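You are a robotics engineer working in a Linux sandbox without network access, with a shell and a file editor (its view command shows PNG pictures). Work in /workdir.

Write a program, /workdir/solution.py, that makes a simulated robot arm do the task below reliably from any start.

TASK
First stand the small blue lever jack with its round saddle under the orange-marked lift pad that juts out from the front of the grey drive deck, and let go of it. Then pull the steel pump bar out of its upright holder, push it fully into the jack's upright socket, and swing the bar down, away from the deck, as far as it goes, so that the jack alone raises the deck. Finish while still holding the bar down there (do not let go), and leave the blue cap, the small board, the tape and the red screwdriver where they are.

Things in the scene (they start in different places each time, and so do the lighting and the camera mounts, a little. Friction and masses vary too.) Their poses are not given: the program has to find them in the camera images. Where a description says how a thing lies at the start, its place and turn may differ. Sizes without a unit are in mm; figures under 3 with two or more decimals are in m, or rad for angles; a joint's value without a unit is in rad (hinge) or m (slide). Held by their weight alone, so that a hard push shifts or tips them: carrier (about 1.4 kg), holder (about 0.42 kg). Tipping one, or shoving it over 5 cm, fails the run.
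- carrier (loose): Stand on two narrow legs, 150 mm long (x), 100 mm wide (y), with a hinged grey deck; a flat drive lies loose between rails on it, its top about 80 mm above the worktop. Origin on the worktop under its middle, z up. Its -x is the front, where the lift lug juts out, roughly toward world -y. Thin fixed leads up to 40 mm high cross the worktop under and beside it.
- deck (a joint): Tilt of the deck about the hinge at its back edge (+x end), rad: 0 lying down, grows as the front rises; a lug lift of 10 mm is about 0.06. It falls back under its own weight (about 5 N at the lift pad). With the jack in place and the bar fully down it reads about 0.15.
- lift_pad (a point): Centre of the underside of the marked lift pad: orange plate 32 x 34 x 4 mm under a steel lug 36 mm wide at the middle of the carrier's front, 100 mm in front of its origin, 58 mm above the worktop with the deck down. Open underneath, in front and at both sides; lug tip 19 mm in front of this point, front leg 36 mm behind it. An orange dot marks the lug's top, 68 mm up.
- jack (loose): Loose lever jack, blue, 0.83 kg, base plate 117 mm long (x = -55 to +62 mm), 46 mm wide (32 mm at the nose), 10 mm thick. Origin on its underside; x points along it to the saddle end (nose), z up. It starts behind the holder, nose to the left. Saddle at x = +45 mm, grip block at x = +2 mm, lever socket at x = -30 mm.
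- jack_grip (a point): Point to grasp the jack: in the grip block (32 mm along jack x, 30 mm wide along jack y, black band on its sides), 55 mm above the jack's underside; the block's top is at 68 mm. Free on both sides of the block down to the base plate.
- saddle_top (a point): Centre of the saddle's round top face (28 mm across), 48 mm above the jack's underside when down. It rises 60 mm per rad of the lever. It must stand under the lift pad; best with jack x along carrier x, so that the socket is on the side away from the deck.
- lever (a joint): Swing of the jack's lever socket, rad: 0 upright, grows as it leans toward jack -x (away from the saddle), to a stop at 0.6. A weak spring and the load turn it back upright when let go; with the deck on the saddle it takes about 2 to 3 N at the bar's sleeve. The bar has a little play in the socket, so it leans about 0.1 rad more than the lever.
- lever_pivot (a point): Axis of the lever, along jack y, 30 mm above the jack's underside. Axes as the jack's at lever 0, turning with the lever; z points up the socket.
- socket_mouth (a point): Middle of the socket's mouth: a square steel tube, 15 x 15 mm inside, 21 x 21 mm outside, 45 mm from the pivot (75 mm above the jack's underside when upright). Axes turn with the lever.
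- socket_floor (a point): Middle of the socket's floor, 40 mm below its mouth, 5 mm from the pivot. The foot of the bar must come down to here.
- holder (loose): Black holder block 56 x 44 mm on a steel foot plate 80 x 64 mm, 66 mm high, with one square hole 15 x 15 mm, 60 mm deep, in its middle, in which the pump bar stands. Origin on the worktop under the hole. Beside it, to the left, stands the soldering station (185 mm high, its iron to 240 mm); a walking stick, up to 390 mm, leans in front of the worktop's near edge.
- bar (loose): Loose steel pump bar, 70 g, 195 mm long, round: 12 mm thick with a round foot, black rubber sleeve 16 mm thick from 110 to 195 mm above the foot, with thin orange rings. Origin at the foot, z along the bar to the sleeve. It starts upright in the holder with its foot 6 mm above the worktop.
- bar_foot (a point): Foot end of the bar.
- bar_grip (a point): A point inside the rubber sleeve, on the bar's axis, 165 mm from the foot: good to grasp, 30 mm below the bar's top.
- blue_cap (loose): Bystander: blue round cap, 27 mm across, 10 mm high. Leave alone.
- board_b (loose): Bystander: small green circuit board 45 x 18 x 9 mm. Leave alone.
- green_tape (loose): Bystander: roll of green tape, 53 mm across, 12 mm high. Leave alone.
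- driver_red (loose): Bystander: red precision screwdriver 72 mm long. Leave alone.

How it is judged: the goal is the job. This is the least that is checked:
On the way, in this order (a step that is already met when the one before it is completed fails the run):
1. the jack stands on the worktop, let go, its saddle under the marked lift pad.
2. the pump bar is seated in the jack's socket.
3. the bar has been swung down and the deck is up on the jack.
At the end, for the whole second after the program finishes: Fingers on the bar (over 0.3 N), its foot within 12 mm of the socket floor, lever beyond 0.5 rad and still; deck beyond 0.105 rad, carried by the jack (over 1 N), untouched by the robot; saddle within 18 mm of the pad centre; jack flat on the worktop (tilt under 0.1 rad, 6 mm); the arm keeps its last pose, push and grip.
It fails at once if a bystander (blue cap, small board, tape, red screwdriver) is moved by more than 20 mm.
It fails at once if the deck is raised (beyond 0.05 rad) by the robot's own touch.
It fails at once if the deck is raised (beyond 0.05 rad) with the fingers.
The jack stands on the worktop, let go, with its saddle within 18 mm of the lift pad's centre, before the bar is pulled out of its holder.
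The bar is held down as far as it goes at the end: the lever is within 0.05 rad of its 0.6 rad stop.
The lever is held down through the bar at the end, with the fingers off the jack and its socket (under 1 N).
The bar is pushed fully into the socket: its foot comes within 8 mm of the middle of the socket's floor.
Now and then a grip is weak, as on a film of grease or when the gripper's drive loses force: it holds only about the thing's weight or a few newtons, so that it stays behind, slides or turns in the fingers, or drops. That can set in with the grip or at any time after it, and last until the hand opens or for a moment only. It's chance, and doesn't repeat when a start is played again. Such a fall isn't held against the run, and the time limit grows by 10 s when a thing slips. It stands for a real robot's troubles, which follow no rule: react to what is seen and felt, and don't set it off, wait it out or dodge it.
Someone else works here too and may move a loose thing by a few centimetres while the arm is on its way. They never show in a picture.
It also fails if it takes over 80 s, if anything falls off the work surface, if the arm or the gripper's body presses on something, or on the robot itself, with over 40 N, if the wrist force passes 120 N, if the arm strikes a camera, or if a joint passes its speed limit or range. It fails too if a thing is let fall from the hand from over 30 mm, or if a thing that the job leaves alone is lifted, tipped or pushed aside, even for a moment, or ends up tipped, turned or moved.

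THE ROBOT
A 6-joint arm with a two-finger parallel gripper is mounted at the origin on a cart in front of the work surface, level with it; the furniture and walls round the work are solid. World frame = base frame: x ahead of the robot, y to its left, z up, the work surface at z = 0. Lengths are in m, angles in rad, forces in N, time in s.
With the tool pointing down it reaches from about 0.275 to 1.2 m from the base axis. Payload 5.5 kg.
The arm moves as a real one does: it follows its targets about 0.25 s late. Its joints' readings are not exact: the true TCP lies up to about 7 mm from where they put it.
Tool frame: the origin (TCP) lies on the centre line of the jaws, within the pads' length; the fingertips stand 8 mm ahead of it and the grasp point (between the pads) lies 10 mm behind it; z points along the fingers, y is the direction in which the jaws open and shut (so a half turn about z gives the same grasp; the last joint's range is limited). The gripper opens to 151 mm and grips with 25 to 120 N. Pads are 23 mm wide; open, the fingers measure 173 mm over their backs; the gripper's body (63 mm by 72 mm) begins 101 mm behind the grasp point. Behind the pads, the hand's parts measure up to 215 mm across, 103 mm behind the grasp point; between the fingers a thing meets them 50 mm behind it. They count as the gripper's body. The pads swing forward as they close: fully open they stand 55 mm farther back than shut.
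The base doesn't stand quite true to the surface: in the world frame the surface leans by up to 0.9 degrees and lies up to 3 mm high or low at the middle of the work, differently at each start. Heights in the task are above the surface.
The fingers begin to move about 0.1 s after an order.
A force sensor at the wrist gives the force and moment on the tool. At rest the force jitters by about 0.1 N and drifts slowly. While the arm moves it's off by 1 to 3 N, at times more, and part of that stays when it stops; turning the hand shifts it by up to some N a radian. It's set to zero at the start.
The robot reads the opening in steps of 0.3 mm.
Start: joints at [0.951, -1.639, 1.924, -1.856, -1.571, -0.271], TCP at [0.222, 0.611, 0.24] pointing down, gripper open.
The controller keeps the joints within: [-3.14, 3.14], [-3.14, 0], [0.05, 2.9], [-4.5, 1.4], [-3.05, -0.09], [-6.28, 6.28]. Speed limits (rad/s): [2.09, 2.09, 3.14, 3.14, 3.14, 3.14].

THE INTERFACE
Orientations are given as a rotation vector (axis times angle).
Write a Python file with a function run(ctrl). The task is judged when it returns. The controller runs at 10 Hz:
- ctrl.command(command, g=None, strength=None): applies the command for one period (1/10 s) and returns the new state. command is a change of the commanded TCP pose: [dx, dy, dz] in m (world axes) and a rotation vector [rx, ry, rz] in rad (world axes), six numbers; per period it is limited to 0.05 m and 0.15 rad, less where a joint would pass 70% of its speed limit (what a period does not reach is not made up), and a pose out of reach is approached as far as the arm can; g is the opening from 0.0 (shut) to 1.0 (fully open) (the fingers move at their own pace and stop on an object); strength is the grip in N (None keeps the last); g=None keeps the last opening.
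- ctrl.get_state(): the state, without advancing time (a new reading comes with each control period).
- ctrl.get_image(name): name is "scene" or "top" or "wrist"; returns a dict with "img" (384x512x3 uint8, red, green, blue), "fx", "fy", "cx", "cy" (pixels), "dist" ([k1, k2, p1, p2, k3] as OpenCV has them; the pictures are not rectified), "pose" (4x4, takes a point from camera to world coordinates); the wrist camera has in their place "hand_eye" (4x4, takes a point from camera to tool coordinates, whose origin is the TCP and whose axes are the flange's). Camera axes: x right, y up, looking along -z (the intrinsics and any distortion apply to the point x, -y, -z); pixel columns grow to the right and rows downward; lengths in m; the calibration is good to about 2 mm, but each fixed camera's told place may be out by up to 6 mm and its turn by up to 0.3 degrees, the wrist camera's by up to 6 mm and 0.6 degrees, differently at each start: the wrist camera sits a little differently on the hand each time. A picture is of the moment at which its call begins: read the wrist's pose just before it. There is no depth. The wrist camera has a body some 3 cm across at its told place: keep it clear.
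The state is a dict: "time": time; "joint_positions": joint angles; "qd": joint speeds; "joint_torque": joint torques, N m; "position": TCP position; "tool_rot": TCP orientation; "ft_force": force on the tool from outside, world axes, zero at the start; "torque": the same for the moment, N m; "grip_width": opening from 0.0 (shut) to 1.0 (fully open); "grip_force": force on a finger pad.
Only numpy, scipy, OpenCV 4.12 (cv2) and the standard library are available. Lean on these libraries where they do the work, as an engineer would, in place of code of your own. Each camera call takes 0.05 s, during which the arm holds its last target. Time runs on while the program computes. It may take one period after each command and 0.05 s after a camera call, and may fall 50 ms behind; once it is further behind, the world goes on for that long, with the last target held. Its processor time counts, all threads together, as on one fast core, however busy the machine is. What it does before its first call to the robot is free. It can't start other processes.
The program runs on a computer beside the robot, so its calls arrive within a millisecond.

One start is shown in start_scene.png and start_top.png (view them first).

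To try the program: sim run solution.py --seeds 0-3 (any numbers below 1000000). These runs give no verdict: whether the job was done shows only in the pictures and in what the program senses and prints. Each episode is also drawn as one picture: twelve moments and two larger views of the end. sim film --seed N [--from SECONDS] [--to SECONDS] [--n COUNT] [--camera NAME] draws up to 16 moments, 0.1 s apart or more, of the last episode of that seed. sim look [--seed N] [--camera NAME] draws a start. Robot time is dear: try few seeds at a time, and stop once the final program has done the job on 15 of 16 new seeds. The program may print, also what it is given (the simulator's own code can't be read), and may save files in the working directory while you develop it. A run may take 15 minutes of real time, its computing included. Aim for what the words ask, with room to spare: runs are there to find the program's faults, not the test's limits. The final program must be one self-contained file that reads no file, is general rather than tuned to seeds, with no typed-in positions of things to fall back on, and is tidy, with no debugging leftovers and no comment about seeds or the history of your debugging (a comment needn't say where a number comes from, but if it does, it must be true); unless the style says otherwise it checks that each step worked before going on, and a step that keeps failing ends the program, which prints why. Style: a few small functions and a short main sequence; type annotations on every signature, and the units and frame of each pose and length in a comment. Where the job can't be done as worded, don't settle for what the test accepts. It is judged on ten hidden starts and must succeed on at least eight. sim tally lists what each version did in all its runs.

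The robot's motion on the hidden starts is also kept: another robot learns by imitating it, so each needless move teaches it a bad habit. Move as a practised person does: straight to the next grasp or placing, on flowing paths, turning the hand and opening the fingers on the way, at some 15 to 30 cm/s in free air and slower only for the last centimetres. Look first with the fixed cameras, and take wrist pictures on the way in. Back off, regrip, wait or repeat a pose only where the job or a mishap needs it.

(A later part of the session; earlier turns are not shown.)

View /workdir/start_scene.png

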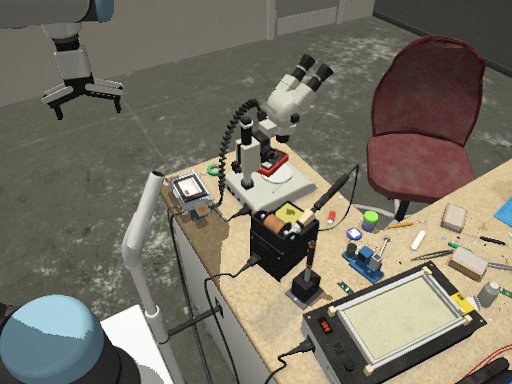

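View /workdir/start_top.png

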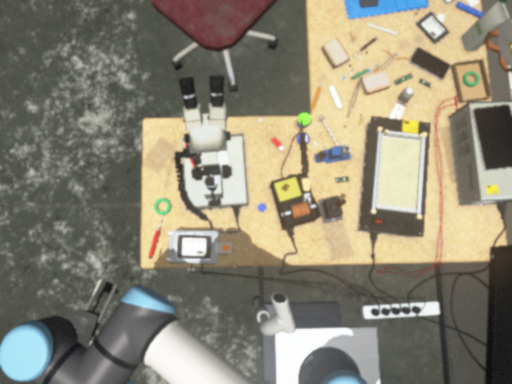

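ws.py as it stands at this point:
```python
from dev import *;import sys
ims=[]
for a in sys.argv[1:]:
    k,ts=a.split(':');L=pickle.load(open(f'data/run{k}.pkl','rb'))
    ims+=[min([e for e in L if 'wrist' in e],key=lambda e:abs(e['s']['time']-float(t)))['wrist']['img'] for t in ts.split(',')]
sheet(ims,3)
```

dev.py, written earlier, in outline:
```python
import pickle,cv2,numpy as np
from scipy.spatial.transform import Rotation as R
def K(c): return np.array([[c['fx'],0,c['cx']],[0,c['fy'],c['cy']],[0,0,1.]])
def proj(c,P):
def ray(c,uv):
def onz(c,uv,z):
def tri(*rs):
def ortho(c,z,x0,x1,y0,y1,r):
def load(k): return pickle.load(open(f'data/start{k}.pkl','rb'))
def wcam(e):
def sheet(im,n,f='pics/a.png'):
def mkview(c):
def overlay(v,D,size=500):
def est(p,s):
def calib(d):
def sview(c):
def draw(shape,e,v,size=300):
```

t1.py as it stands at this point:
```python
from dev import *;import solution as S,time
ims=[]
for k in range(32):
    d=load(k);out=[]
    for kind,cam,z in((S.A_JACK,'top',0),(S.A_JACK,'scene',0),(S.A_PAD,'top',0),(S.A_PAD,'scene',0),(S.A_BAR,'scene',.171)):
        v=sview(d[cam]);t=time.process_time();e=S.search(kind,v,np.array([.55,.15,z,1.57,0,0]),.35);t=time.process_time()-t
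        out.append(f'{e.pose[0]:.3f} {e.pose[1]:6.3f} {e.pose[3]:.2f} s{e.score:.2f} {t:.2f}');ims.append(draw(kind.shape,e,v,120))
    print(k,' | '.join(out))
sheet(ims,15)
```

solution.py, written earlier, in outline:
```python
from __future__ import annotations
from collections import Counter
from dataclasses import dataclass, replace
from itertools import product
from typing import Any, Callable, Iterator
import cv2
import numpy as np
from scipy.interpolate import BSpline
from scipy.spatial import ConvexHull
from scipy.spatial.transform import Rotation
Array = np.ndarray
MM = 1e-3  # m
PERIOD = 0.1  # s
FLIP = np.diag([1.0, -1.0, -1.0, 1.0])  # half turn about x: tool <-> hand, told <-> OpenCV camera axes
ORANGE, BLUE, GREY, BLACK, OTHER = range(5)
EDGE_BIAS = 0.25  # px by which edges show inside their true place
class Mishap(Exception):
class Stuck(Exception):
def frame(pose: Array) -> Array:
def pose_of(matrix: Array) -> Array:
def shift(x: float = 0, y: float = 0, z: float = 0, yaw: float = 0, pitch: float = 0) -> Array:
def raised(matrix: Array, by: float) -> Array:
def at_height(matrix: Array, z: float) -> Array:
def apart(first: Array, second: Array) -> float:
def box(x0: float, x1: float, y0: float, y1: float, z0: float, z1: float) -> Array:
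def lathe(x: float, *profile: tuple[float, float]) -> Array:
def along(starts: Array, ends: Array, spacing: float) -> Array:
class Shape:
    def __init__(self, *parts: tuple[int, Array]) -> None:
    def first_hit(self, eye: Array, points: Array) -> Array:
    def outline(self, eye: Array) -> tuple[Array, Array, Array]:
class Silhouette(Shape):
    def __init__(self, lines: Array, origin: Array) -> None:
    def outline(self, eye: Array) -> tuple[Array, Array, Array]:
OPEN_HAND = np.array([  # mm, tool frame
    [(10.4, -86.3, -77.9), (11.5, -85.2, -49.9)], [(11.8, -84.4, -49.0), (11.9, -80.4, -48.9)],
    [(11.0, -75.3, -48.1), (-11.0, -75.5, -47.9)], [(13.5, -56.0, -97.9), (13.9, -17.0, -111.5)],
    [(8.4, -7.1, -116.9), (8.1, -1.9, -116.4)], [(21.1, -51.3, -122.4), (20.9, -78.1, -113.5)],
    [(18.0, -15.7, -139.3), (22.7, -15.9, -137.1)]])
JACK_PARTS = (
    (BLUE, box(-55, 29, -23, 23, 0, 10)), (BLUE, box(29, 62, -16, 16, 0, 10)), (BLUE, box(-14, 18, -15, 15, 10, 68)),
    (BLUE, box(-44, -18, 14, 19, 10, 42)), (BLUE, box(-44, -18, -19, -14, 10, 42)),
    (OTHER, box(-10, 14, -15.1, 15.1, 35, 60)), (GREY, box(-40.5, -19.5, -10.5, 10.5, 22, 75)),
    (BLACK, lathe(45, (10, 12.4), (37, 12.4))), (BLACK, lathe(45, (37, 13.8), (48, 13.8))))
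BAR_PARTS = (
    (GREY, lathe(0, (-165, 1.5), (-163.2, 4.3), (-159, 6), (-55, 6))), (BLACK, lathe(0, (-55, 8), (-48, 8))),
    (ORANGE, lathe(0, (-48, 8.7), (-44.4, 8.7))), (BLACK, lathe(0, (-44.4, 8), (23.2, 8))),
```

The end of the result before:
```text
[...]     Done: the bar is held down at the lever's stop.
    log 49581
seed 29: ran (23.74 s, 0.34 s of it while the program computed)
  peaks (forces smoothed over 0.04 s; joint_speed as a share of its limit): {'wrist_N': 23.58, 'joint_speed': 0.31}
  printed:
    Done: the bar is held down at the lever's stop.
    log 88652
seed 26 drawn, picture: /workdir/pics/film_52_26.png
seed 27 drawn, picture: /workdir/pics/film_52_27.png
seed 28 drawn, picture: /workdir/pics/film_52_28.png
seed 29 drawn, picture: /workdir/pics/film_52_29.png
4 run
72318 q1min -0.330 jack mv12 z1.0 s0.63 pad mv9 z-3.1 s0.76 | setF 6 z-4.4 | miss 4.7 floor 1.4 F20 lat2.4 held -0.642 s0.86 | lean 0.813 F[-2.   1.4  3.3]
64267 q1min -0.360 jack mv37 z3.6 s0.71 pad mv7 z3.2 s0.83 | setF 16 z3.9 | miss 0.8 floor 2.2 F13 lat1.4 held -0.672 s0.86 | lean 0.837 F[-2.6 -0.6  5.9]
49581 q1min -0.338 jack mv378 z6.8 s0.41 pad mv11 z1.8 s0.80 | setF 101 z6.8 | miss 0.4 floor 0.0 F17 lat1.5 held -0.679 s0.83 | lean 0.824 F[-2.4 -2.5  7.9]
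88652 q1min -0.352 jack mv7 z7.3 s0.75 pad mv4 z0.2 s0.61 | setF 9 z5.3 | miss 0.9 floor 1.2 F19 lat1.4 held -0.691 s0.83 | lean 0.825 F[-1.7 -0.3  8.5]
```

```bash
cd /workdir && cat show.py; python3 show.py 49581 3.5 25
```

View /workdir/pics/film_52_28.png

```text
from dev import *;import solution as S,sys
L=pickle.load(open(f'data/run{sys.argv[1]}.pkl','rb'));t0,t1=(float(sys.argv[2]),float(sys.argv[3])) if len(sys.argv)>2 else (0,99)
prev={}
def f(p):return ' '.join(f'{v*1e3:.1f}' for v in p[:3])+' '+' '.join(f'{v:.3f}' for v in p[3:])
for e in L:
    s=e['s'];ch=''
    for k,(p,sc) in e['b'].items():
        if k not in prev or np.any(prev[k]!=p):ch+=f' | {k} {f(p)} s{sc:.2f}'
        prev[k]=p
    if t0<=s['time']<=t1:
        H=np.eye(4);H[:3,:3]=R.from_rotvec(s['tool_rot']).as_matrix();H[:3,3]=s['position'];p=S.pose_of(H@F4)
        print(f"{s['time']:.2f}",'/'.join(e['tag'].split('/')[-2:]),f(p[:5]),'F',*s['ft_force'].round(1),'T',*s['torque'][:2].round(2),f"w{s['grip_width']*151:.1f} {s['grip_force']:.0f}"+ch)
3.52 pick_jack/glide 694.0 1.8 235.6 1.939 0.001 F 2.1 0.2 1.2 T -0.11 -0.09 w60.1 0
3.67 pick_jack/glide 698.4 -4.0 208.9 1.947 0.000 F -0.9 1.0 1.1 T -0.07 -0.03 w60.1 0 | jack 700.2 -7.0 6.2 1.952 0.007 -0.003 s0.68
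3.77 pick_jack/glide 699.9 -5.7 190.2 1.949 0.000 F 2.0 -0.4 -0.8 T -0.05 -0.03 w60.1 0
3.92 pick_jack/glide 700.4 -6.7 161.3 1.951 -0.000 F -0.0 0.1 0.1 T -0.01 -0.0 w60.1 0 | jack 700.3 -7.1 6.8 1.952 0.008 -0.004 s0.58
4.02 pick_jack/glide 700.7 -7.0 144.7 1.952 -0.000 F -0.7 -0.1 -0.3 T -0.04 -0.01 w60.1 0
4.17 pick_jack/glide 700.6 -7.1 122.4 1.952 -0.000 F 0.1 0.1 -0.0 T -0.02 -0.01 w60.1 0 | jack 700.5 -7.3 7.0 1.953 0.009 -0.005 s0.61
4.27 pick_jack/glide 700.6 -7.2 110.9 1.952 -0.000 F -0.5 0.1 -0.2 T -0.01 -0.01 w60.1 0
4.42 pick_jack/glide 700.5 -7.3 97.0 1.953 -0.000 F 0.4 -0.7 -0.1 T -0.01 -0.01 w60.1 0 | jack 700.8 -7.5 7.6 1.954 0.010 -0.006 s0.63
4.52 pick_jack/glide 700.7 -7.4 89.8 1.953 -0.000 F -0.6 -0.3 0.6 T -0.03 -0.01 w60.1 0
4.67 pick_jack/glide 700.7 -7.5 79.6 1.954 -0.000 F -0.1 0.4 -0.0 T -0.02 -0.01 w60.1 0 | jack 700.8 -7.6 7.8 1.954 0.011 -0.007 s0.66
4.77 pick_jack/arrive 700.7 -7.5 74.0 1.954 -0.000 F 0.6 -0.0 0.1 T -0.02 -0.01 w60.1 0
4.87 pick_jack/arrive 700.7 -7.6 70.0 1.954 -0.000 F 0.3 0.9 0.0 T -0.04 -0.02 w60.1 0
4.97 pick_jack/close 700.7 -7.6 67.8 1.954 -0.000 F -0.2 0.6 -0.2 T -0.03 -0.01 w60.1 0
5.07 pick_jack/close 700.7 -7.6 66.7 1.954 -0.000 F -0.1 0.0 -0.0 T -0.02 -0.02 w45.8 0
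5.17 pick_jack/close 700.7 -7.7 66.2 1.954 -0.000 F -14.1 -5.4 10.8 T -1.6 4.36 w29.9 7
5.27 pick_jack/close 701.7 -7.9 67.1 1.954 0.001 F -5.0 1.3 19.1 T 0.48 2.06 w24.6 105
5.42 set_jack/glide 701.6 -7.9 67.2 1.954 0.001 F 1.6 -1.0 4.9 T -0.45 -0.7 w24.6 103 | held 0.0 -0.5 -59.5 0.001 0.011 -0.006 s0.59
5.52 set_jack/glide 700.7 -7.6 69.1 1.954 -0.000 F 1.4 0.2 -2.9 T 0.2 -0.61 w27.7 42
5.67 stand_jack/set_jack 700.8 -7.7 78.9 1.954 -0.000 F -0.9 -0.2 0.6 T -0.2 0.54 w27.7 31
5.77 set_jack/arrive 701.1 -7.9 78.3 1.954 0.001 F -2.3 -1.0 3.9 T -0.42 0.96 w27.7 32
5.87 set_jack/arrive 701.1 -7.8 74.6 1.954 0.000 F -1.2 -0.7 4.8 T -0.2 0.42 w27.4 41
5.97 set_jack/arrive 701.1 -7.8 72.1 1.954 0.000 F -1.3 -0.7 5.5 T -0.18 0.37 w27.4 44
6.07 set_jack/arrive 701.1 -7.8 70.8 1.954 0.000 F -1.2 -0.5 5.9 T -0.18 0.43 w27.4 45
6.22 put_back/glide 701.1 -7.8 70.0 1.954 0.001 F -1.2 -0.7 6.2 T -0.19 0.46 w27.4 47
6.32 put_back/feel_down 701.1 -7.8 70.0 1.954 0.001 F 1.2 -1.3 0.6 T -0.43 -0.55 w27.4 46
6.42 stand_jack/let_go 700.9 -7.8 70.0 1.954 0.000 F 1.5 -0.7 -1.2 T -0.25 -0.62 w27.4 46
6.52 stand_jack/let_go 700.7 -7.6 70.1 1.954 -0.000 F 0.1 -0.2 0.7 T -0.01 -0.01 w41.9 0
6.62 stand_jack/let_go 700.8 -7.7 70.2 1.954 0.000 F 0.3 -0.0 0.6 T -0.01 0.0 w57.8 0
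6.77 pick_jack/glide 700.8 -7.7 70.1 1.954 0.000 F 0.2 -0.0 1.0 T -0.01 -0.0 w60.1 0 | jack 701.5 -7.8 7.7 1.955 0.018 -0.010 s0.63
6.92 pick_jack/close 701.1 -7.7 68.1 1.955 0.000 F -0.1 0.0 0.5 T -0.01 -0.02 w60.1 0 | jack 701.4 -7.9 7.7 1.955 0.019 -0.010 s0.64
7.02 pick_jack/close 701.2 -7.8 66.9 1.955 -0.000 F 0.2 0.2 0.1 T -0.02 -0.01 w45.8 0
7.12 pick_jack/close 701.3 -7.8 66.3 1.955 -0.000 F -13.8 -5.5 11.4 T -1.62 4.39 w29.9 7
7.22 pick_jack/close 702.3 -8.1 67.2 1.955 0.001 F -6.2 1.4 21.7 T 0.59 2.44 w24.6 105
7.37 set_jack/glide 702.3 -8.0 67.3 1.955 0.001 F -0.2 -0.2 7.9 T -0.08 0.01 w24.6 103 | held 0.1 -0.6 -59.6 0.001 0.018 -0.007 s0.57
7.47 set_jack/glide 700.9 -7.7 68.6 1.955 -0.001 F -0.1 0.3 -10.3 T 0.05 0.14 w24.3 104
7.62 set_jack/glide 700.7 -7.6 79.4 1.955 -0.001 F -0.8 -0.3 -9.4 T -0.07 -0.13 w24.3 104
7.72 set_jack/glide 700.7 -7.6 91.5 1.955 -0.001 F -1.8 0.5 -9.2 T -0.05 -0.06 w24.3 104
7.87 set_jack/glide 701.4 -7.8 118.5 1.955 -0.001 F -1.0 0.1 -8.3 T -0.06 -0.13 w24.3 104
7.97 set_jack/glide 701.4 -7.8 138.9 1.955 -0.001 F -0.9 -0.4 -9.1 T -0.03 -0.05 w24.3 104
8.12 set_jack/glide 702.0 -7.9 173.8 1.955 -0.001 F -0.3 0.2 -7.6 T -0.08 -0.17 w24.3 104
8.22 set_jack/glide 701.2 -7.4 196.5 1.954 -0.001 F 0.8 -0.1 -8.9 T -0.24 -0.28 w24.3 104
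8.37 set_jack/glide 696.0 -3.2 231.4 1.946 0.000 F 1.2 0.0 -7.7 T -0.32 -0.44 w24.3 104
8.47 set_jack/glide 687.4 3.3 250.4 1.935 0.001 F 2.7 -3.1 -8.1 T -0.34 -0.44 w24.3 104
8.62 set_jack/glide 668.2 17.0 273.5 1.908 0.007 F 6.3 -20.4 -9.6 T -8.85 -2.7 w24.0 105
8.72 set_jack/glide 653.0 28.2 284.3 1.887 0.010 F 4.1 -22.9 -1.4 T -9.61 -1.8 w24.0 105
8.87 set_jack/glide 625.6 50.8 293.5 1.853 0.008 F -0.2 0.5 -7.6 T 0.08 -0.05 w24.0 104
8.97 set_jack/glide 607.8 64.5 297.3 1.829 0.010 F 1.2 -0.1 -7.6 T 0.02 -0.21 w24.0 104
9.12 set_jack/glide 579.8 86.1 300.3 1.792 0.013 F 0.8 0.5 -7.2 T 0.13 -0.1 w24.0 104
9.22 set_jack/glide 561.6 100.0 300.9 1.767 0.015 F 0.4 -1.5 -8.8 T 0.06 -0.19 w24.0 104
9.37 set_jack/glide 533.3 121.8 300.0 1.730 0.019 F 1.7 -0.1 -6.8 T 0.17 -0.09 w24.0 104
9.47 set_jack/glide 515.2 135.7 298.2 1.705 0.022 F -0.0 -1.5 -5.9 T 0.11 -0.2 w24.0 104
9.62 set_jack/glide 487.2 157.2 293.1 1.668 0.028 F -1.0 -0.5 -7.6 T 0.25 -0.09 w24.0 104
9.72 set_jack/glide 469.8 170.8 287.8 1.644 0.034 F 0.9 0.2 -8.1 T 0.23 -0.15 w24.0 104
9.87 set_jack/glide 443.9 190.8 274.7 1.610 0.045 F -2.1 0.7 -5.3 T 0.45 0.08 w24.0 104
9.97 set_jack/glide 430.2 201.7 262.0 1.591 0.056 F -0.4 1.5 -5.2 T 0.59 0.14 w24.0 104
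10.12 set_jack/glide 415.6 212.8 234.6 1.571 0.077 F -0.7 2.7 -7.4 T 0.99 0.28 w24.0 104 | pad 410.7 300.2 -0.6 1.550 -0.000 0.000 s0.95
10.22 set_jack/glide 411.9 214.3 215.8 1.562 0.092 F -0.3 -0.4 -8.7 T 0.77 0.02 w24.0 104
10.37 set_jack/glide 409.6 213.7 187.0 1.554 0.113 F -1.4 -0.4 -9.3 T 0.84 -0.05 w24.0 104 | pad 411.2 299.7 0.4 1.543 -0.000 0.000 s0.93
10.47 set_jack/glide 409.2 213.4 170.7 1.549 0.124 F 0.8 -0.6 -8.4 T 0.91 -0.12 w24.0 104
10.62 set_jack/glide 408.5 213.3 148.9 1.545 0.137 F -1.2 0.1 -8.8 T 1.04 -0.11 w24.0 104 | pad 411.4 299.5 1.2 1.541 0.000 -0.000 s0.92
10.72 set_jack/glide 408.5 213.4 137.8 1.543 0.143 F 0.4 -0.4 -8.0 T 1.06 -0.17 w24.0 104
10.87 set_jack/glide 408.2 213.4 123.8 1.541 0.149 F 0.2 0.2 -7.9 T 1.11 -0.12 w24.0 104 | pad 411.5 299.3 1.9 1.540 0.000 -0.001 s0.93
10.97 set_jack/glide 408.2 213.5 116.2 1.540 0.151 F 0.8 0.0 -7.2 T 1.09 -0.14 w24.0 104
11.12 set_jack/glide 408.1 213.6 105.1 1.539 0.152 F -0.5 -0.6 -7.2 T 1.11 -0.12 w24.0 104 | pad 411.6 299.2 2.4 1.539 0.001 -0.001 s0.91
11.22 set_jack/glide 408.2 213.7 98.2 1.539 0.152 F -0.2 0.2 -7.4 T 1.09 -0.15 w24.0 104
11.37 set_jack/glide 408.1 214.5 87.8 1.538 0.149 F 0.8 0.0 -7.9 T 1.0 -0.12 w24.0 104 | pad 411.6 299.1 3.0 1.539 0.001 -0.002 s0.91
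11.47 set_jack/glide 410.6 216.3 84.9 1.537 0.141 F -9.9 -13.2 63.5 T -7.69 4.86 w24.0 113
11.62 set_jack/glide 415.0 222.0 83.4 1.536 0.118 F -6.9 -23.3 94.4 T -12.36 3.13 w24.0 117 | pad 411.1 299.2 2.9 1.538 0.002 -0.002 s0.90
11.72 set_jack/glide 416.6 226.7 82.5 1.535 0.098 F -4.0 -26.3 100.8 T -12.66 1.58 w24.0 118
11.87 set_jack/glide 417.5 234.8 80.5 1.535 0.064 F 4.1 -21.1 84.2 T -8.99 -1.25 w24.0 116 | pad 410.4 299.1 2.2 1.538 0.002 -0.002 s0.77
11.97 set_jack/glide 415.4 240.0 77.0 1.536 0.040 F 0.8 -15.3 56.6 T -5.18 -0.8 w24.0 113
12.12 set_jack/glide 412.5 246.8 71.4 1.537 0.008 F -0.5 -10.4 38.2 T -2.8 0.1 w24.0 112 | pad 410.8 298.7 2.0 1.539 0.002 -0.003 s0.76
12.22 set_jack/arrive 412.1 249.2 69.4 1.537 -0.005 F 0.3 -9.6 33.4 T -2.01 -0.23 w24.0 111
12.32 set_jack/arrive 412.0 250.5 68.1 1.537 -0.012 F -1.1 -10.2 36.2 T -2.2 0.28 w24.0 112
12.42 set_jack/arrive 412.0 251.1 67.5 1.537 -0.015 F -0.8 -10.0 34.0 T -2.02 0.21 w24.0 111
12.52 set_jack/arrive 412.0 251.4 67.3 1.537 -0.017 F -0.2 -9.2 31.4 T -1.79 -0.14 w24.0 111
12.62 set_jack/arrive 412.0 251.6 67.1 1.537 -0.017 F -1.2 -9.9 33.4 T -1.98 0.23 w24.0 111
12.72 set_jack/arrive 412.0 251.6 67.1 1.537 -0.018 F -1.2 -10.0 33.9 T -2.0 0.33 w24.0 112
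12.82 set_jack/feel_down 412.0 251.7 67.1 1.537 -0.018 F -0.4 -8.7 31.4 T -1.55 -0.08 w24.0 111
12.92 stand_jack/let_go 411.8 251.9 67.5 1.537 -0.019 F 4.4 -1.7 17.7 T 0.79 -2.25 w24.0 109 | jack 412.5 252.8 7.5 1.538 -0.000 -0.005 s0.00
13.02 stand_jack/let_go 409.6 251.7 66.6 1.537 -0.018 F -0.7 -0.4 -0.4 T -0.08 0.06 w38.6 0
13.12 stand_jack/let_go 409.2 251.6 66.7 1.537 -0.018 F -0.2 -0.2 0.4 T -0.06 -0.04 w54.5 0
13.27 reach_bar/glide 409.1 251.6 67.2 1.537 -0.018 F -0.1 -0.4 -0.3 T -0.06 -0.03 w60.1 0 | jack 409.8 249.1 8.6 1.531 -0.003 -0.006 s0.70 | pad 411.7 298.3 2.0 1.538 0.002 -0.003 s0.78 | bar 546.4 -47.8 179.6 1.531 0.000 0.000 s0.00
13.37 reach_bar/glide 408.9 251.6 70.2 1.537 -0.018 F 0.2 0.2 -0.5 T -0.07 -0.04 w50.0 0
13.47 reach_bar/glide 409.0 251.6 77.9 1.537 -0.017 F -0.5 0.2 -1.2 T -0.1 -0.02 w50.0 0
13.57 reach_bar/glide 409.3 251.6 91.5 1.537 -0.014 F 0.0 -0.6 -1.1 T -0.08 -0.03 w50.0 0
13.67 reach_bar/glide 409.8 251.7 111.1 1.537 -0.009 F -1.3 1.0 -1.5 T -0.08 -0.03 w50.0 0
13.77 reach_bar/glide 410.3 251.8 135.4 1.537 0.002 F -0.5 0.6 0.1 T -0.05 -0.03 w50.0 0
13.87 reach_bar/glide 410.8 251.8 162.3 1.537 0.019 F -1.4 -1.3 0.9 T 0.02 -0.02 w50.0 0
13.97 reach_bar/glide 411.5 250.7 190.1 1.537 0.044 F 0.3 -0.3 1.4 T 0.19 0.05 w50.0 0
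14.07 reach_bar/glide 414.5 245.5 216.3 1.537 0.081 F -2.2 -0.3 1.2 T 0.38 0.07 w50.0 0
14.17 reach_bar/glide 420.8 234.4 237.9 1.537 0.129 F 0.8 1.4 0.4 T 0.48 0.07 w50.0 0
14.27 reach_bar/glide 430.4 218.3 253.5 1.536 0.183 F 1.4 2.2 3.0 T 0.63 0.04 w50.0 0
14.37 reach_bar/glide 442.2 198.8 263.8 1.536 0.240 F -1.5 1.4 -0.6 T 0.78 -0.02 w50.0 0
14.47 reach_bar/glide 455.5 177.4 269.9 1.535 0.298 F 0.2 -1.0 -0.3 T 0.93 -0.03 w50.0 0
14.57 reach_bar/glide 469.6 154.8 272.9 1.534 0.355 F -1.0 -0.9 -0.9 T 1.1 -0.05 w50.0 0
14.67 reach_bar/glide 483.9 131.6 273.8 1.533 0.411 F -0.2 0.8 0.5 T 1.27 -0.07 w50.0 0
14.77 reach_bar/glide 498.2 107.9 273.1 1.532 0.466 F 0.9 -0.6 -1.3 T 1.41 -0.06 w50.0 0
14.87 reach_bar/glide 512.2 84.0 270.8 1.532 0.519 F 0.7 1.6 -1.6 T 1.54 -0.1 w50.0 0
15.02 reach_bar/glide 529.8 51.3 264.6 1.531 0.585 F -0.5 -0.6 -1.3 T 1.72 -0.08 w50.0 0 | bar 551.3 -48.6 179.2 1.531 -0.000 0.000 s0.45
15.12 reach_bar/glide 539.7 32.8 258.3 1.531 0.617 F 1.1 -0.1 2.1 T 1.77 -0.16 w50.0 0
15.27 reach_bar/glide 548.6 9.1 243.3 1.531 0.645 F 1.1 1.1 0.3 T 1.88 -0.14 w50.0 0 | bar 551.5 -50.3 178.3 1.531 -0.001 0.000 s0.70
15.37 reach_bar/glide 551.3 -3.7 232.1 1.531 0.654 F -0.9 1.1 0.7 T 1.9 -0.12 w50.0 0
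15.52 reach_bar/glide 552.3 -19.6 215.4 1.531 0.660 F 0.2 1.0 0.9 T 1.95 -0.1 w50.0 0 | bar 551.7 -52.1 177.4 1.531 -0.002 -0.000 s0.70
15.62 reach_bar/glide 552.5 -27.9 206.3 1.531 0.661 F 0.3 -0.2 1.4 T 1.95 -0.09 w50.0 0
15.77 reach_bar/glide 552.4 -37.7 195.0 1.531 0.662 F -0.3 0.6 0.5 T 1.95 -0.08 w50.0 0 | bar 551.5 -54.1 176.5 1.531 -0.002 -0.000 s0.73
15.87 reach_bar/glide 552.2 -43.3 188.8 1.531 0.662 F 0.7 0.2 -1.2 T 1.92 -0.07 w50.0 0
16.02 reach_bar/glide 551.8 -50.8 180.1 1.531 0.663 F 0.4 -0.1 -0.7 T 1.95 -0.08 w50.0 0 | bar 551.6 -55.5 176.2 1.531 -0.003 -0.001 s0.74
16.17 pick_jack/glide 551.5 -56.8 173.6 1.531 0.663 F -0.6 -0.0 -0.4 T 2.0 -0.09 w50.0 0 | jack 401.3 244.5 8.7 1.527 -0.002 -0.005 s0.00 | pad 406.0 304.3 0.7 1.541 0.002 -0.002 s0.00
16.27 pick_jack/glide 551.1 -59.1 173.9 1.531 0.662 F 0.5 0.2 -0.6 T 2.04 -0.09 w59.8 0
16.37 pick_jack/glide 550.8 -59.5 180.3 1.531 0.661 F 0.0 -0.0 -1.3 T 2.01 -0.09 w60.1 0
16.47 pick_jack/glide 549.8 -57.3 192.7 1.531 0.655 F 1.1 -0.6 -1.7 T 1.95 -0.13 w60.1 0
16.57 pick_jack/glide 547.0 -50.9 209.8 1.531 0.640 F 1.0 -0.9 0.1 T 1.84 -0.15 w60.1 0
16.67 pick_jack/glide 541.9 -39.2 228.4 1.531 0.614 F 0.5 -0.6 -0.5 T 1.71 -0.14 w60.1 0
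16.77 pick_jack/glide 534.2 -22.7 245.2 1.530 0.578 F 1.9 -0.5 -0.3 T 1.62 -0.13 w60.1 0
16.87 pick_jack/glide 524.5 -2.8 258.8 1.530 0.535 F 0.5 -0.3 1.0 T 1.51 -0.1 w60.1 0
16.97 pick_jack/glide 513.5 19.4 268.7 1.529 0.487 F -0.7 0.9 1.2 T 1.41 -0.08 w60.1 0
17.07 pick_jack/glide 501.7 43.0 275.5 1.529 0.436 F -1.1 0.4 0.3 T 1.28 -0.06 w60.1 0
17.17 pick_jack/glide 489.5 67.3 279.8 1.529 0.383 F 1.8 -0.4 0.2 T 1.14 -0.05 w60.1 0
17.27 pick_jack/glide 477.2 92.0 282.0 1.528 0.330 F 0.6 1.9 0.1 T 1.0 -0.05 w60.1 0
17.37 pick_jack/glide 464.8 117.0 282.7 1.528 0.276 F 0.5 -0.4 -0.3 T 0.84 -0.03 w60.1 0
17.52 pick_jack/glide 447.6 151.6 281.5 1.528 0.201 F -0.1 -1.0 1.5 T 0.63 -0.03 w60.1 0
17.62 pick_jack/glide 437.4 172.3 278.8 1.527 0.156 F 1.4 -0.1 2.2 T 0.47 -0.04 w60.1 0
17.77 pick_jack/glide 422.9 202.4 270.3 1.527 0.092 F -0.6 0.4 0.1 T 0.28 0.11 w60.1 0 | jack 409.9 247.6 5.6 1.526 -0.011 -0.016 s0.84
17.87 pick_jack/glide 417.6 219.7 259.7 1.527 0.056 F -1.5 0.2 1.0 T 0.26 0.07 w60.1 0
18.02 pick_jack/glide 413.3 236.9 233.9 1.526 0.022 F -1.2 -0.6 0.7 T 0.15 0.04 w60.1 0 | jack 409.6 247.9 6.5 1.527 -0.012 -0.015 s0.42
18.12 pick_jack/glide 412.2 242.5 214.8 1.526 0.011 F 0.1 1.2 2.1 T 0.08 0.02 w60.1 0
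18.27 pick_jack/glide 411.0 246.2 183.9 1.527 0.004 F -0.5 0.0 1.3 T 0.03 0.01 w60.1 0 | jack 409.7 248.4 6.8 1.527 -0.012 -0.013 s0.41
18.37 pick_jack/glide 410.9 247.4 165.3 1.527 0.002 F -1.1 0.7 0.1 T 0.02 -0.0 w60.1 0
18.52 pick_jack/glide 410.4 248.1 139.1 1.527 0.001 F -0.1 0.5 0.9 T -0.01 -0.0 w60.1 0
18.62 pick_jack/glide 410.4 248.3 124.9 1.527 0.000 F 0.6 0.9 -0.3 T -0.01 -0.02 w60.1 0
18.77 pick_jack/glide 410.0 248.3 107.1 1.527 0.000 F 1.2 -0.3 -0.4 T -0.0 -0.0 w60.1 0
18.87 pick_jack/glide 409.9 248.4 98.2 1.527 0.000 F -0.0 -0.1 -0.6 T -0.02 0.01 w60.1 0
19.02 pick_jack/glide 409.8 248.4 86.7 1.527 0.000 F 0.1 -0.1 -0.3 T -0.01 -0.01 w60.1 0
19.12 pick_jack/glide 409.8 248.4 80.1 1.527 0.000 F 0.2 -0.5 0.6 T -0.01 -0.01 w60.1 0
19.27 pick_jack/arrive 409.7 248.3 71.3 1.527 0.000 F 0.1 0.3 0.1 T -0.01 -0.02 w60.1 0
19.37 pick_jack/arrive 409.6 248.3 68.1 1.527 0.000 F -0.4 -0.4 -0.3 T -0.01 -0.02 w60.1 0
19.47 pick_jack/close 409.6 248.3 66.4 1.527 0.000 F 0.1 -0.4 0.2 T 0.01 -0.02 w60.1 0
19.57 pick_jack/close 409.7 248.3 65.6 1.527 -0.000 F -0.3 -0.4 -0.1 T 0.01 -0.02 w45.8 0
19.67 pick_jack/close 409.6 248.3 65.1 1.527 0.000 F -13.6 -0.6 11.7 T 0.05 4.41 w29.6 7
19.77 pick_jack/close 410.8 248.6 66.1 1.527 -0.000 F -6.2 -1.3 23.0 T -0.46 2.28 w24.3 104
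19.92 set_jack/glide 410.8 248.6 66.2 1.527 0.000 F -2.6 -6.0 17.7 T -2.19 0.95 w24.3 103 | held -0.5 -0.6 -59.4 0.001 -0.011 -0.008 s0.36
20.02 set_jack/glide 409.6 250.4 66.2 1.529 0.002 F 1.8 -3.1 5.1 T -1.08 -0.81 w24.0 103
20.17 set_jack/glide 408.3 254.9 66.1 1.535 0.007 F -0.5 -6.5 21.4 T -2.31 -0.21 w24.0 105 | pad 411.4 298.3 1.9 1.538 0.001 -0.001 s0.79
20.27 set_jack/glide 409.0 255.5 66.1 1.537 0.009 F -9.1 -3.9 35.0 T -1.28 3.63 w24.0 107
20.42 set_jack/arrive 410.4 255.1 66.1 1.537 0.009 F -9.7 3.4 33.6 T 1.51 3.62 w24.0 107 | pad 411.4 298.1 1.8 1.538 0.001 -0.002 s0.80
20.52 set_jack/arrive 410.9 254.8 66.1 1.537 0.009 F -8.8 4.2 32.1 T 1.99 3.25 w24.0 107
20.62 set_jack/arrive 411.2 254.6 66.1 1.538 0.009 F -8.4 4.9 32.0 T 2.18 3.07 w24.0 107
20.72 set_jack/arrive 411.4 254.5 66.1 1.537 0.009 F -8.3 5.0 31.8 T 2.26 2.99 w24.0 107
20.82 set_jack/arrive 411.5 254.5 66.1 1.537 0.009 F -8.2 5.1 31.7 T 2.29 2.95 w24.0 107
20.92 set_jack/arrive 411.5 254.5 66.1 1.538 0.009 F -8.1 5.2 31.7 T 2.3 2.92 w24.0 107
21.02 set_jack/feel_down 411.5 254.5 66.1 1.538 0.009 F -6.0 5.7 27.0 T 2.55 2.06 w24.0 106
21.12 stand_jack/let_go 411.3 254.2 66.3 1.537 0.010 F 2.0 3.4 9.9 T 1.69 -1.28 w24.0 104 | jack 411.9 253.4 6.8 1.538 -0.002 -0.003 s0.00
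21.22 stand_jack/let_go 409.8 253.5 65.5 1.537 0.011 F -0.1 0.2 -0.3 T 0.01 -0.0 w38.6 0
21.32 stand_jack/let_go 409.7 253.5 65.8 1.537 0.011 F -0.2 0.2 -0.0 T 0.02 -0.02 w54.5 0
21.47 reach_bar/glide 409.7 253.5 66.2 1.537 0.011 F -0.5 0.0 -0.3 T 0.02 -0.04 w60.1 0 | jack 410.0 252.8 6.7 1.532 -0.002 -0.006 s0.67 | pad 411.6 298.1 1.8 1.538 0.000 -0.002 s0.80 | bar 551.6 -55.5 177.7 1.532 0.000 0.000 s0.00
21.57 reach_bar/glide 409.5 253.5 69.2 1.537 0.012 F -0.0 0.7 -1.1 T 0.03 -0.03 w50.0 0
21.67 reach_bar/glide 409.6 253.5 77.0 1.537 0.012 F 0.4 0.1 0.2 T 0.02 -0.03 w50.0 0
21.77 reach_bar/glide 409.8 253.5 90.5 1.537 0.015 F -0.1 0.4 0.8 T 0.03 -0.04 w50.0 0
21.87 reach_bar/glide 410.4 253.6 110.1 1.537 0.020 F 0.6 -0.1 1.4 T 0.01 -0.03 w50.0 0
21.97 reach_bar/glide 410.9 253.7 134.4 1.537 0.031 F 0.5 0.4 -2.1 T 0.06 -0.05 w50.0 0
22.07 reach_bar/glide 411.4 253.7 161.3 1.537 0.048 F -0.5 0.1 -0.9 T 0.12 -0.02 w50.0 0
22.17 reach_bar/glide 412.1 252.6 189.2 1.537 0.072 F -1.5 -0.4 1.6 T 0.3 0.03 w50.0 0
22.27 reach_bar/glide 415.1 247.3 215.5 1.537 0.108 F -0.7 0.7 1.1 T 0.47 0.06 w50.0 0
22.37 reach_bar/glide 421.5 236.1 237.1 1.537 0.153 F -0.9 1.0 1.2 T 0.57 0.05 w50.0 0
22.47 reach_bar/glide 431.2 219.6 252.9 1.537 0.204 F 0.5 0.1 1.6 T 0.7 0.01 w50.0 0
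22.57 reach_bar/glide 443.1 199.8 263.2 1.536 0.257 F 0.5 2.4 1.0 T 0.82 0.01 w50.0 0
22.67 reach_bar/glide 456.5 178.0 269.4 1.535 0.310 F -0.3 0.7 0.1 T 0.98 -0.04 w50.0 0
22.77 reach_bar/glide 470.6 155.1 272.5 1.535 0.362 F 0.4 0.0 0.2 T 1.12 -0.04 w50.0 0
22.87 reach_bar/glide 485.1 131.4 273.5 1.534 0.413 F -0.6 -1.8 0.1 T 1.26 -0.05 w50.0 0
22.97 reach_bar/glide 499.5 107.4 272.8 1.534 0.462 F 0.5 -1.3 0.1 T 1.41 -0.06 w50.0 0
23.07 reach_bar/glide 513.7 83.1 270.7 1.533 0.510 F -1.1 1.2 1.7 T 1.53 -0.09 w50.0 0
23.22 reach_bar/glide 531.7 49.9 265.1 1.533 0.572 F -0.1 0.9 0.6 T 1.63 -0.11 w50.0 0 | bar 552.2 -51.4 177.3 1.532 -0.000 0.000 s0.50
23.32 reach_bar/glide 540.9 32.0 259.5 1.532 0.603 F 1.2 1.8 0.9 T 1.73 -0.14 w50.0 0
23.47 reach_bar/glide 549.4 8.8 245.4 1.532 0.633 F 0.1 -0.7 0.8 T 1.85 -0.12 w50.0 0 | bar 551.8 -52.5 176.8 1.532 -0.001 0.000 s0.64
23.57 reach_bar/glide 551.9 -3.8 234.4 1.532 0.643 F -0.6 -0.2 2.3 T 1.87 -0.12 w50.0 0
23.72 reach_bar/glide 552.8 -19.8 217.3 1.533 0.649 F -0.9 -0.4 0.8 T 1.94 -0.09 w50.0 0 | bar 551.6 -54.2 176.0 1.532 -0.002 0.000 s0.71
23.82 reach_bar/glide 552.8 -28.3 207.7 1.533 0.651 F 0.2 0.7 0.5 T 1.9 -0.08 w50.0 0
23.97 reach_bar/glide 552.4 -38.5 195.8 1.533 0.652 F 1.2 -1.0 -0.5 T 1.93 -0.08 w50.0 0 | bar 551.6 -55.8 175.5 1.532 -0.002 -0.000 s0.73
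24.07 reach_bar/glide 552.2 -44.0 189.4 1.532 0.652 F -0.3 0.1 -0.2 T 1.92 -0.08 w50.0 0
24.22 reach_bar/glide 551.9 -51.4 180.7 1.533 0.653 F -0.5 -0.2 0.9 T 1.94 -0.08 w50.0 0 | bar 551.6 -56.8 175.6 1.532 -0.003 -0.000 s0.74
24.32 reach_bar/glide 551.7 -55.7 175.7 1.533 0.653 F -0.5 -0.5 -0.0 T 1.91 -0.08 w50.0 0
24.52 grip_bar/arrive 551.4 -60.9 169.7 1.533 0.653 F -0.3 -0.3 0.1 T 1.92 -0.08 w50.0 0 | bar 551.7 -57.5 175.5 1.532 -0.003 -0.001 s0.74
24.62 grip_bar/close 551.4 -61.9 168.6 1.533 0.653 F -0.0 -0.3 0.7 T 1.93 -0.08 w50.0 0
24.72 grip_bar/close 551.4 -62.4 168.1 1.533 0.653 F 0.1 -0.0 0.7 T 1.94 -0.09 w35.8 0
24.82 grip_bar/close 551.4 -62.6 167.8 1.533 0.653 F -0.3 -0.0 0.5 T 1.94 -0.08 w19.6 0
24.92 grip_bar/close 551.7 -62.8 168.1 1.532 0.653 F -0.2 0.8 4.6 T 1.28 0.06 w12.3 80
```

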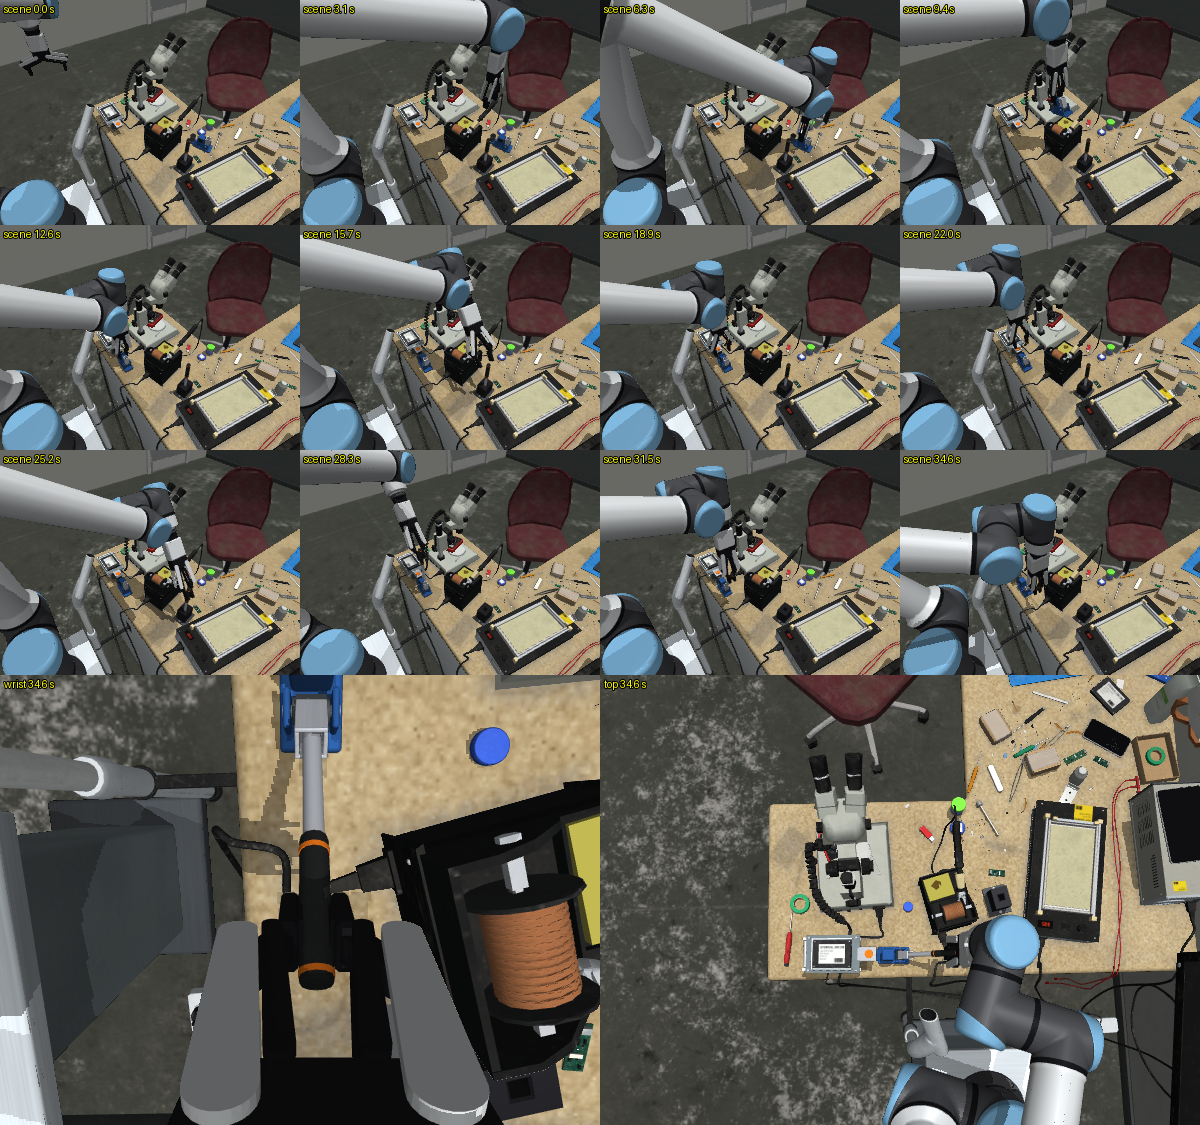

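```bash
cd /workdir && python3 ws.py 49581:7.7,8.2,8.45,8.7,8.95,10.9,11.2,11.5,11.75,12.2,13.2,20.3; sim film --seed 28 --from 8.2 --to 12.4 --n 16 --camera scene
```

View /workdir/pics/a.png

```text
picture: /workdir/pics/part_0_28.png
```

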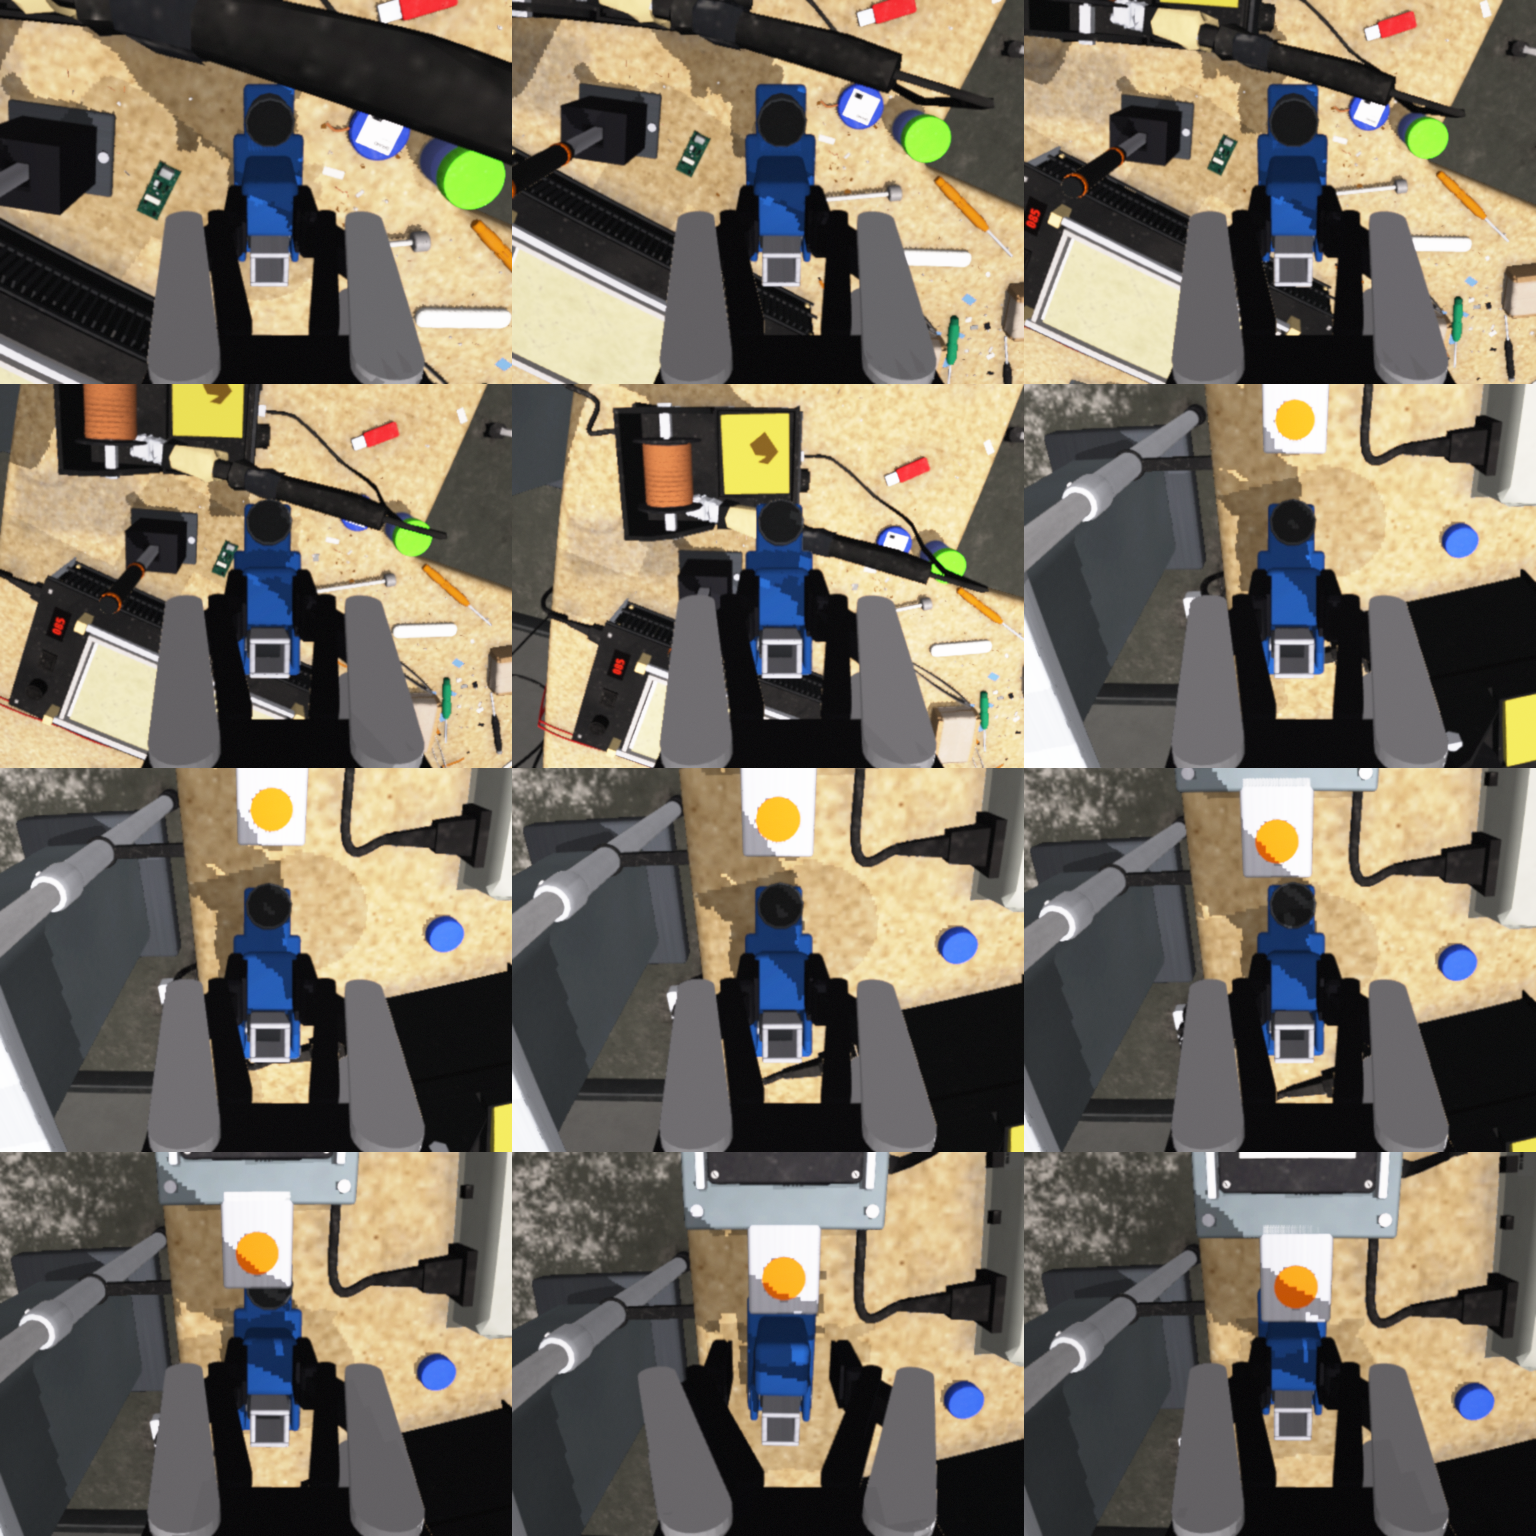

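```bash
cd /workdir && cat > t1.py <<'E'
from dev import *;import solution as S
L=pickle.load(open('data/run49581.pkl','rb'))
m=S.wrist_mount(L[0]['wrist']);print(m)
def hand(e):
    H=np.eye(4);H[:3,:3]=R.from_rotvec(e['s']['tool_rot']).as_matrix();H[:3,3]=e['s']['position'];return H@F4
W=[e for e in L if 'wrist' in e]
def at(t):return min(W,key=lambda e:abs(e['s']['time']-t))
def ry(t,uv):
    e=at(t);v=S.View(e['wrist'],hand(e)@m);p=v.on_plane(np.array(uv,float),0);o=v.camera[:3,3];return o,(p-o)/np.linalg.norm(p-o)
print('handle end',tri(ry(8.2,(897-512,72)),ry(8.45,(1393-1024,88)),ry(8.7,(381,517-384)),ry(8.95,(928-512,572-384))))
print('cable end',tri(ry(8.2,(992-512,104)),ry(8.45,(1463-1024,114)),ry(8.7,(445,536-384)),ry(8.95,(986-512,588-384))))
print('collar',tri(ry(8.45,(1213-1024,42)),ry(8.7,(215,468-384))))
for e in W:
    t=e['s']['time']
    if 7.3<t<12.4:
        v=S.View(e['wrist'],m);h=S.guess(e['b']['held'][0],*[1e-3]*3,.005,.005,.005) if 'held' in e['b'] else None
        if h is None: continue
        a=S.fit(S.JACK,h,v,(3,));b=S.fit(S.JACK,h.loosened(.004,.02),v,(14,7,3))
        print(f'{t:.2f} {a.score:.2f} {b.score:.2f}',b.pose)
E
python3 t1.py
```

```text
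[[ 0.0001 -0.9386 -0.3451  0.0904]
 [-1.     -0.0009  0.0022  0.007 ]
 [-0.0024  0.3451 -0.9386  0.2181]
 [ 0.      0.      0.      1.    ]]
handle end (array([0.7146, 0.0815, 0.234 ]), [np.float64(0.0011538593574044638), np.float64(0.001495872391131843), np.float64(0.001460671206161669), np.float64(0.0008594660333390629)])
cable end (array([0.7515, 0.0848, 0.2496]), [np.float64(0.0006699322464704603), np.float64(0.0001380561040221913), np.float64(0.00029324105542544095), np.float64(0.00047490869999885403)])
collar (array([0.5963, 0.0604, 0.1022]), [np.float64(0.0020295712312004277), np.float64(0.0020295712312006467)])
7.47 0.58 0.60 [-0.0003 -0.0006 -0.0599  0.0015  0.0225 -0.0064]
7.72 0.62 0.64 [-0.0002 -0.0006 -0.06   -0.0004  0.0209 -0.0074]
7.97 0.65 0.64 [-0.0002 -0.0006 -0.0599  0.0009  0.0221 -0.0082]
8.22 0.64 0.62 [-0.0002 -0.0006 -0.0601 -0.0009  0.0203 -0.0093]
8.47 0.62 0.65 [-0.0003 -0.0007 -0.0599 -0.0001  0.0238 -0.0099]
8.72 0.11 0.25 [-0.005  -0.0001 -0.058  -0.0177  0.0144  0.0101]
8.97 0.11 0.31 [-0.007  -0.0009 -0.0606  0.0046  0.0179  0.0008]
9.22 0.09 0.26 [-0.0066 -0.0001 -0.0604 -0.0093  0.0117  0.016 ]
9.47 0.12 0.27 [-0.0071  0.0001 -0.0609 -0.0108  0.0194  0.0134]
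9.72 0.11 0.28 [-0.0066 -0.0003 -0.0607 -0.0062  0.0092  0.0122]
9.97 0.10 0.26 [-0.0067 -0.0004 -0.0611 -0.0043  0.0097  0.0104]
10.22 0.12 0.25 [-0.0073 -0.0003 -0.0621 -0.0024  0.0084  0.0128]
10.47 0.10 0.28 [-0.0067 -0.     -0.061  -0.0102  0.0099  0.0151]
10.72 0.11 0.27 [-0.0065 -0.0001 -0.0606 -0.0091  0.0103  0.0145]
10.97 0.10 0.28 [-0.0064 -0.0003 -0.0605 -0.0039  0.0096  0.0112]
11.22 0.10 0.26 [-0.0061 -0.0004 -0.06   -0.0035  0.0104  0.0096]
11.47 0.11 0.25 [-0.0065 -0.0001 -0.0599  0.0017  0.0095  0.0128]
11.72 0.11 0.29 [-0.008  -0.0004 -0.0618  0.0103  0.0087 -0.0037]
11.97 0.17 0.33 [-0.0048 -0.0005 -0.0574  0.0067  0.0108 -0.0073]
```

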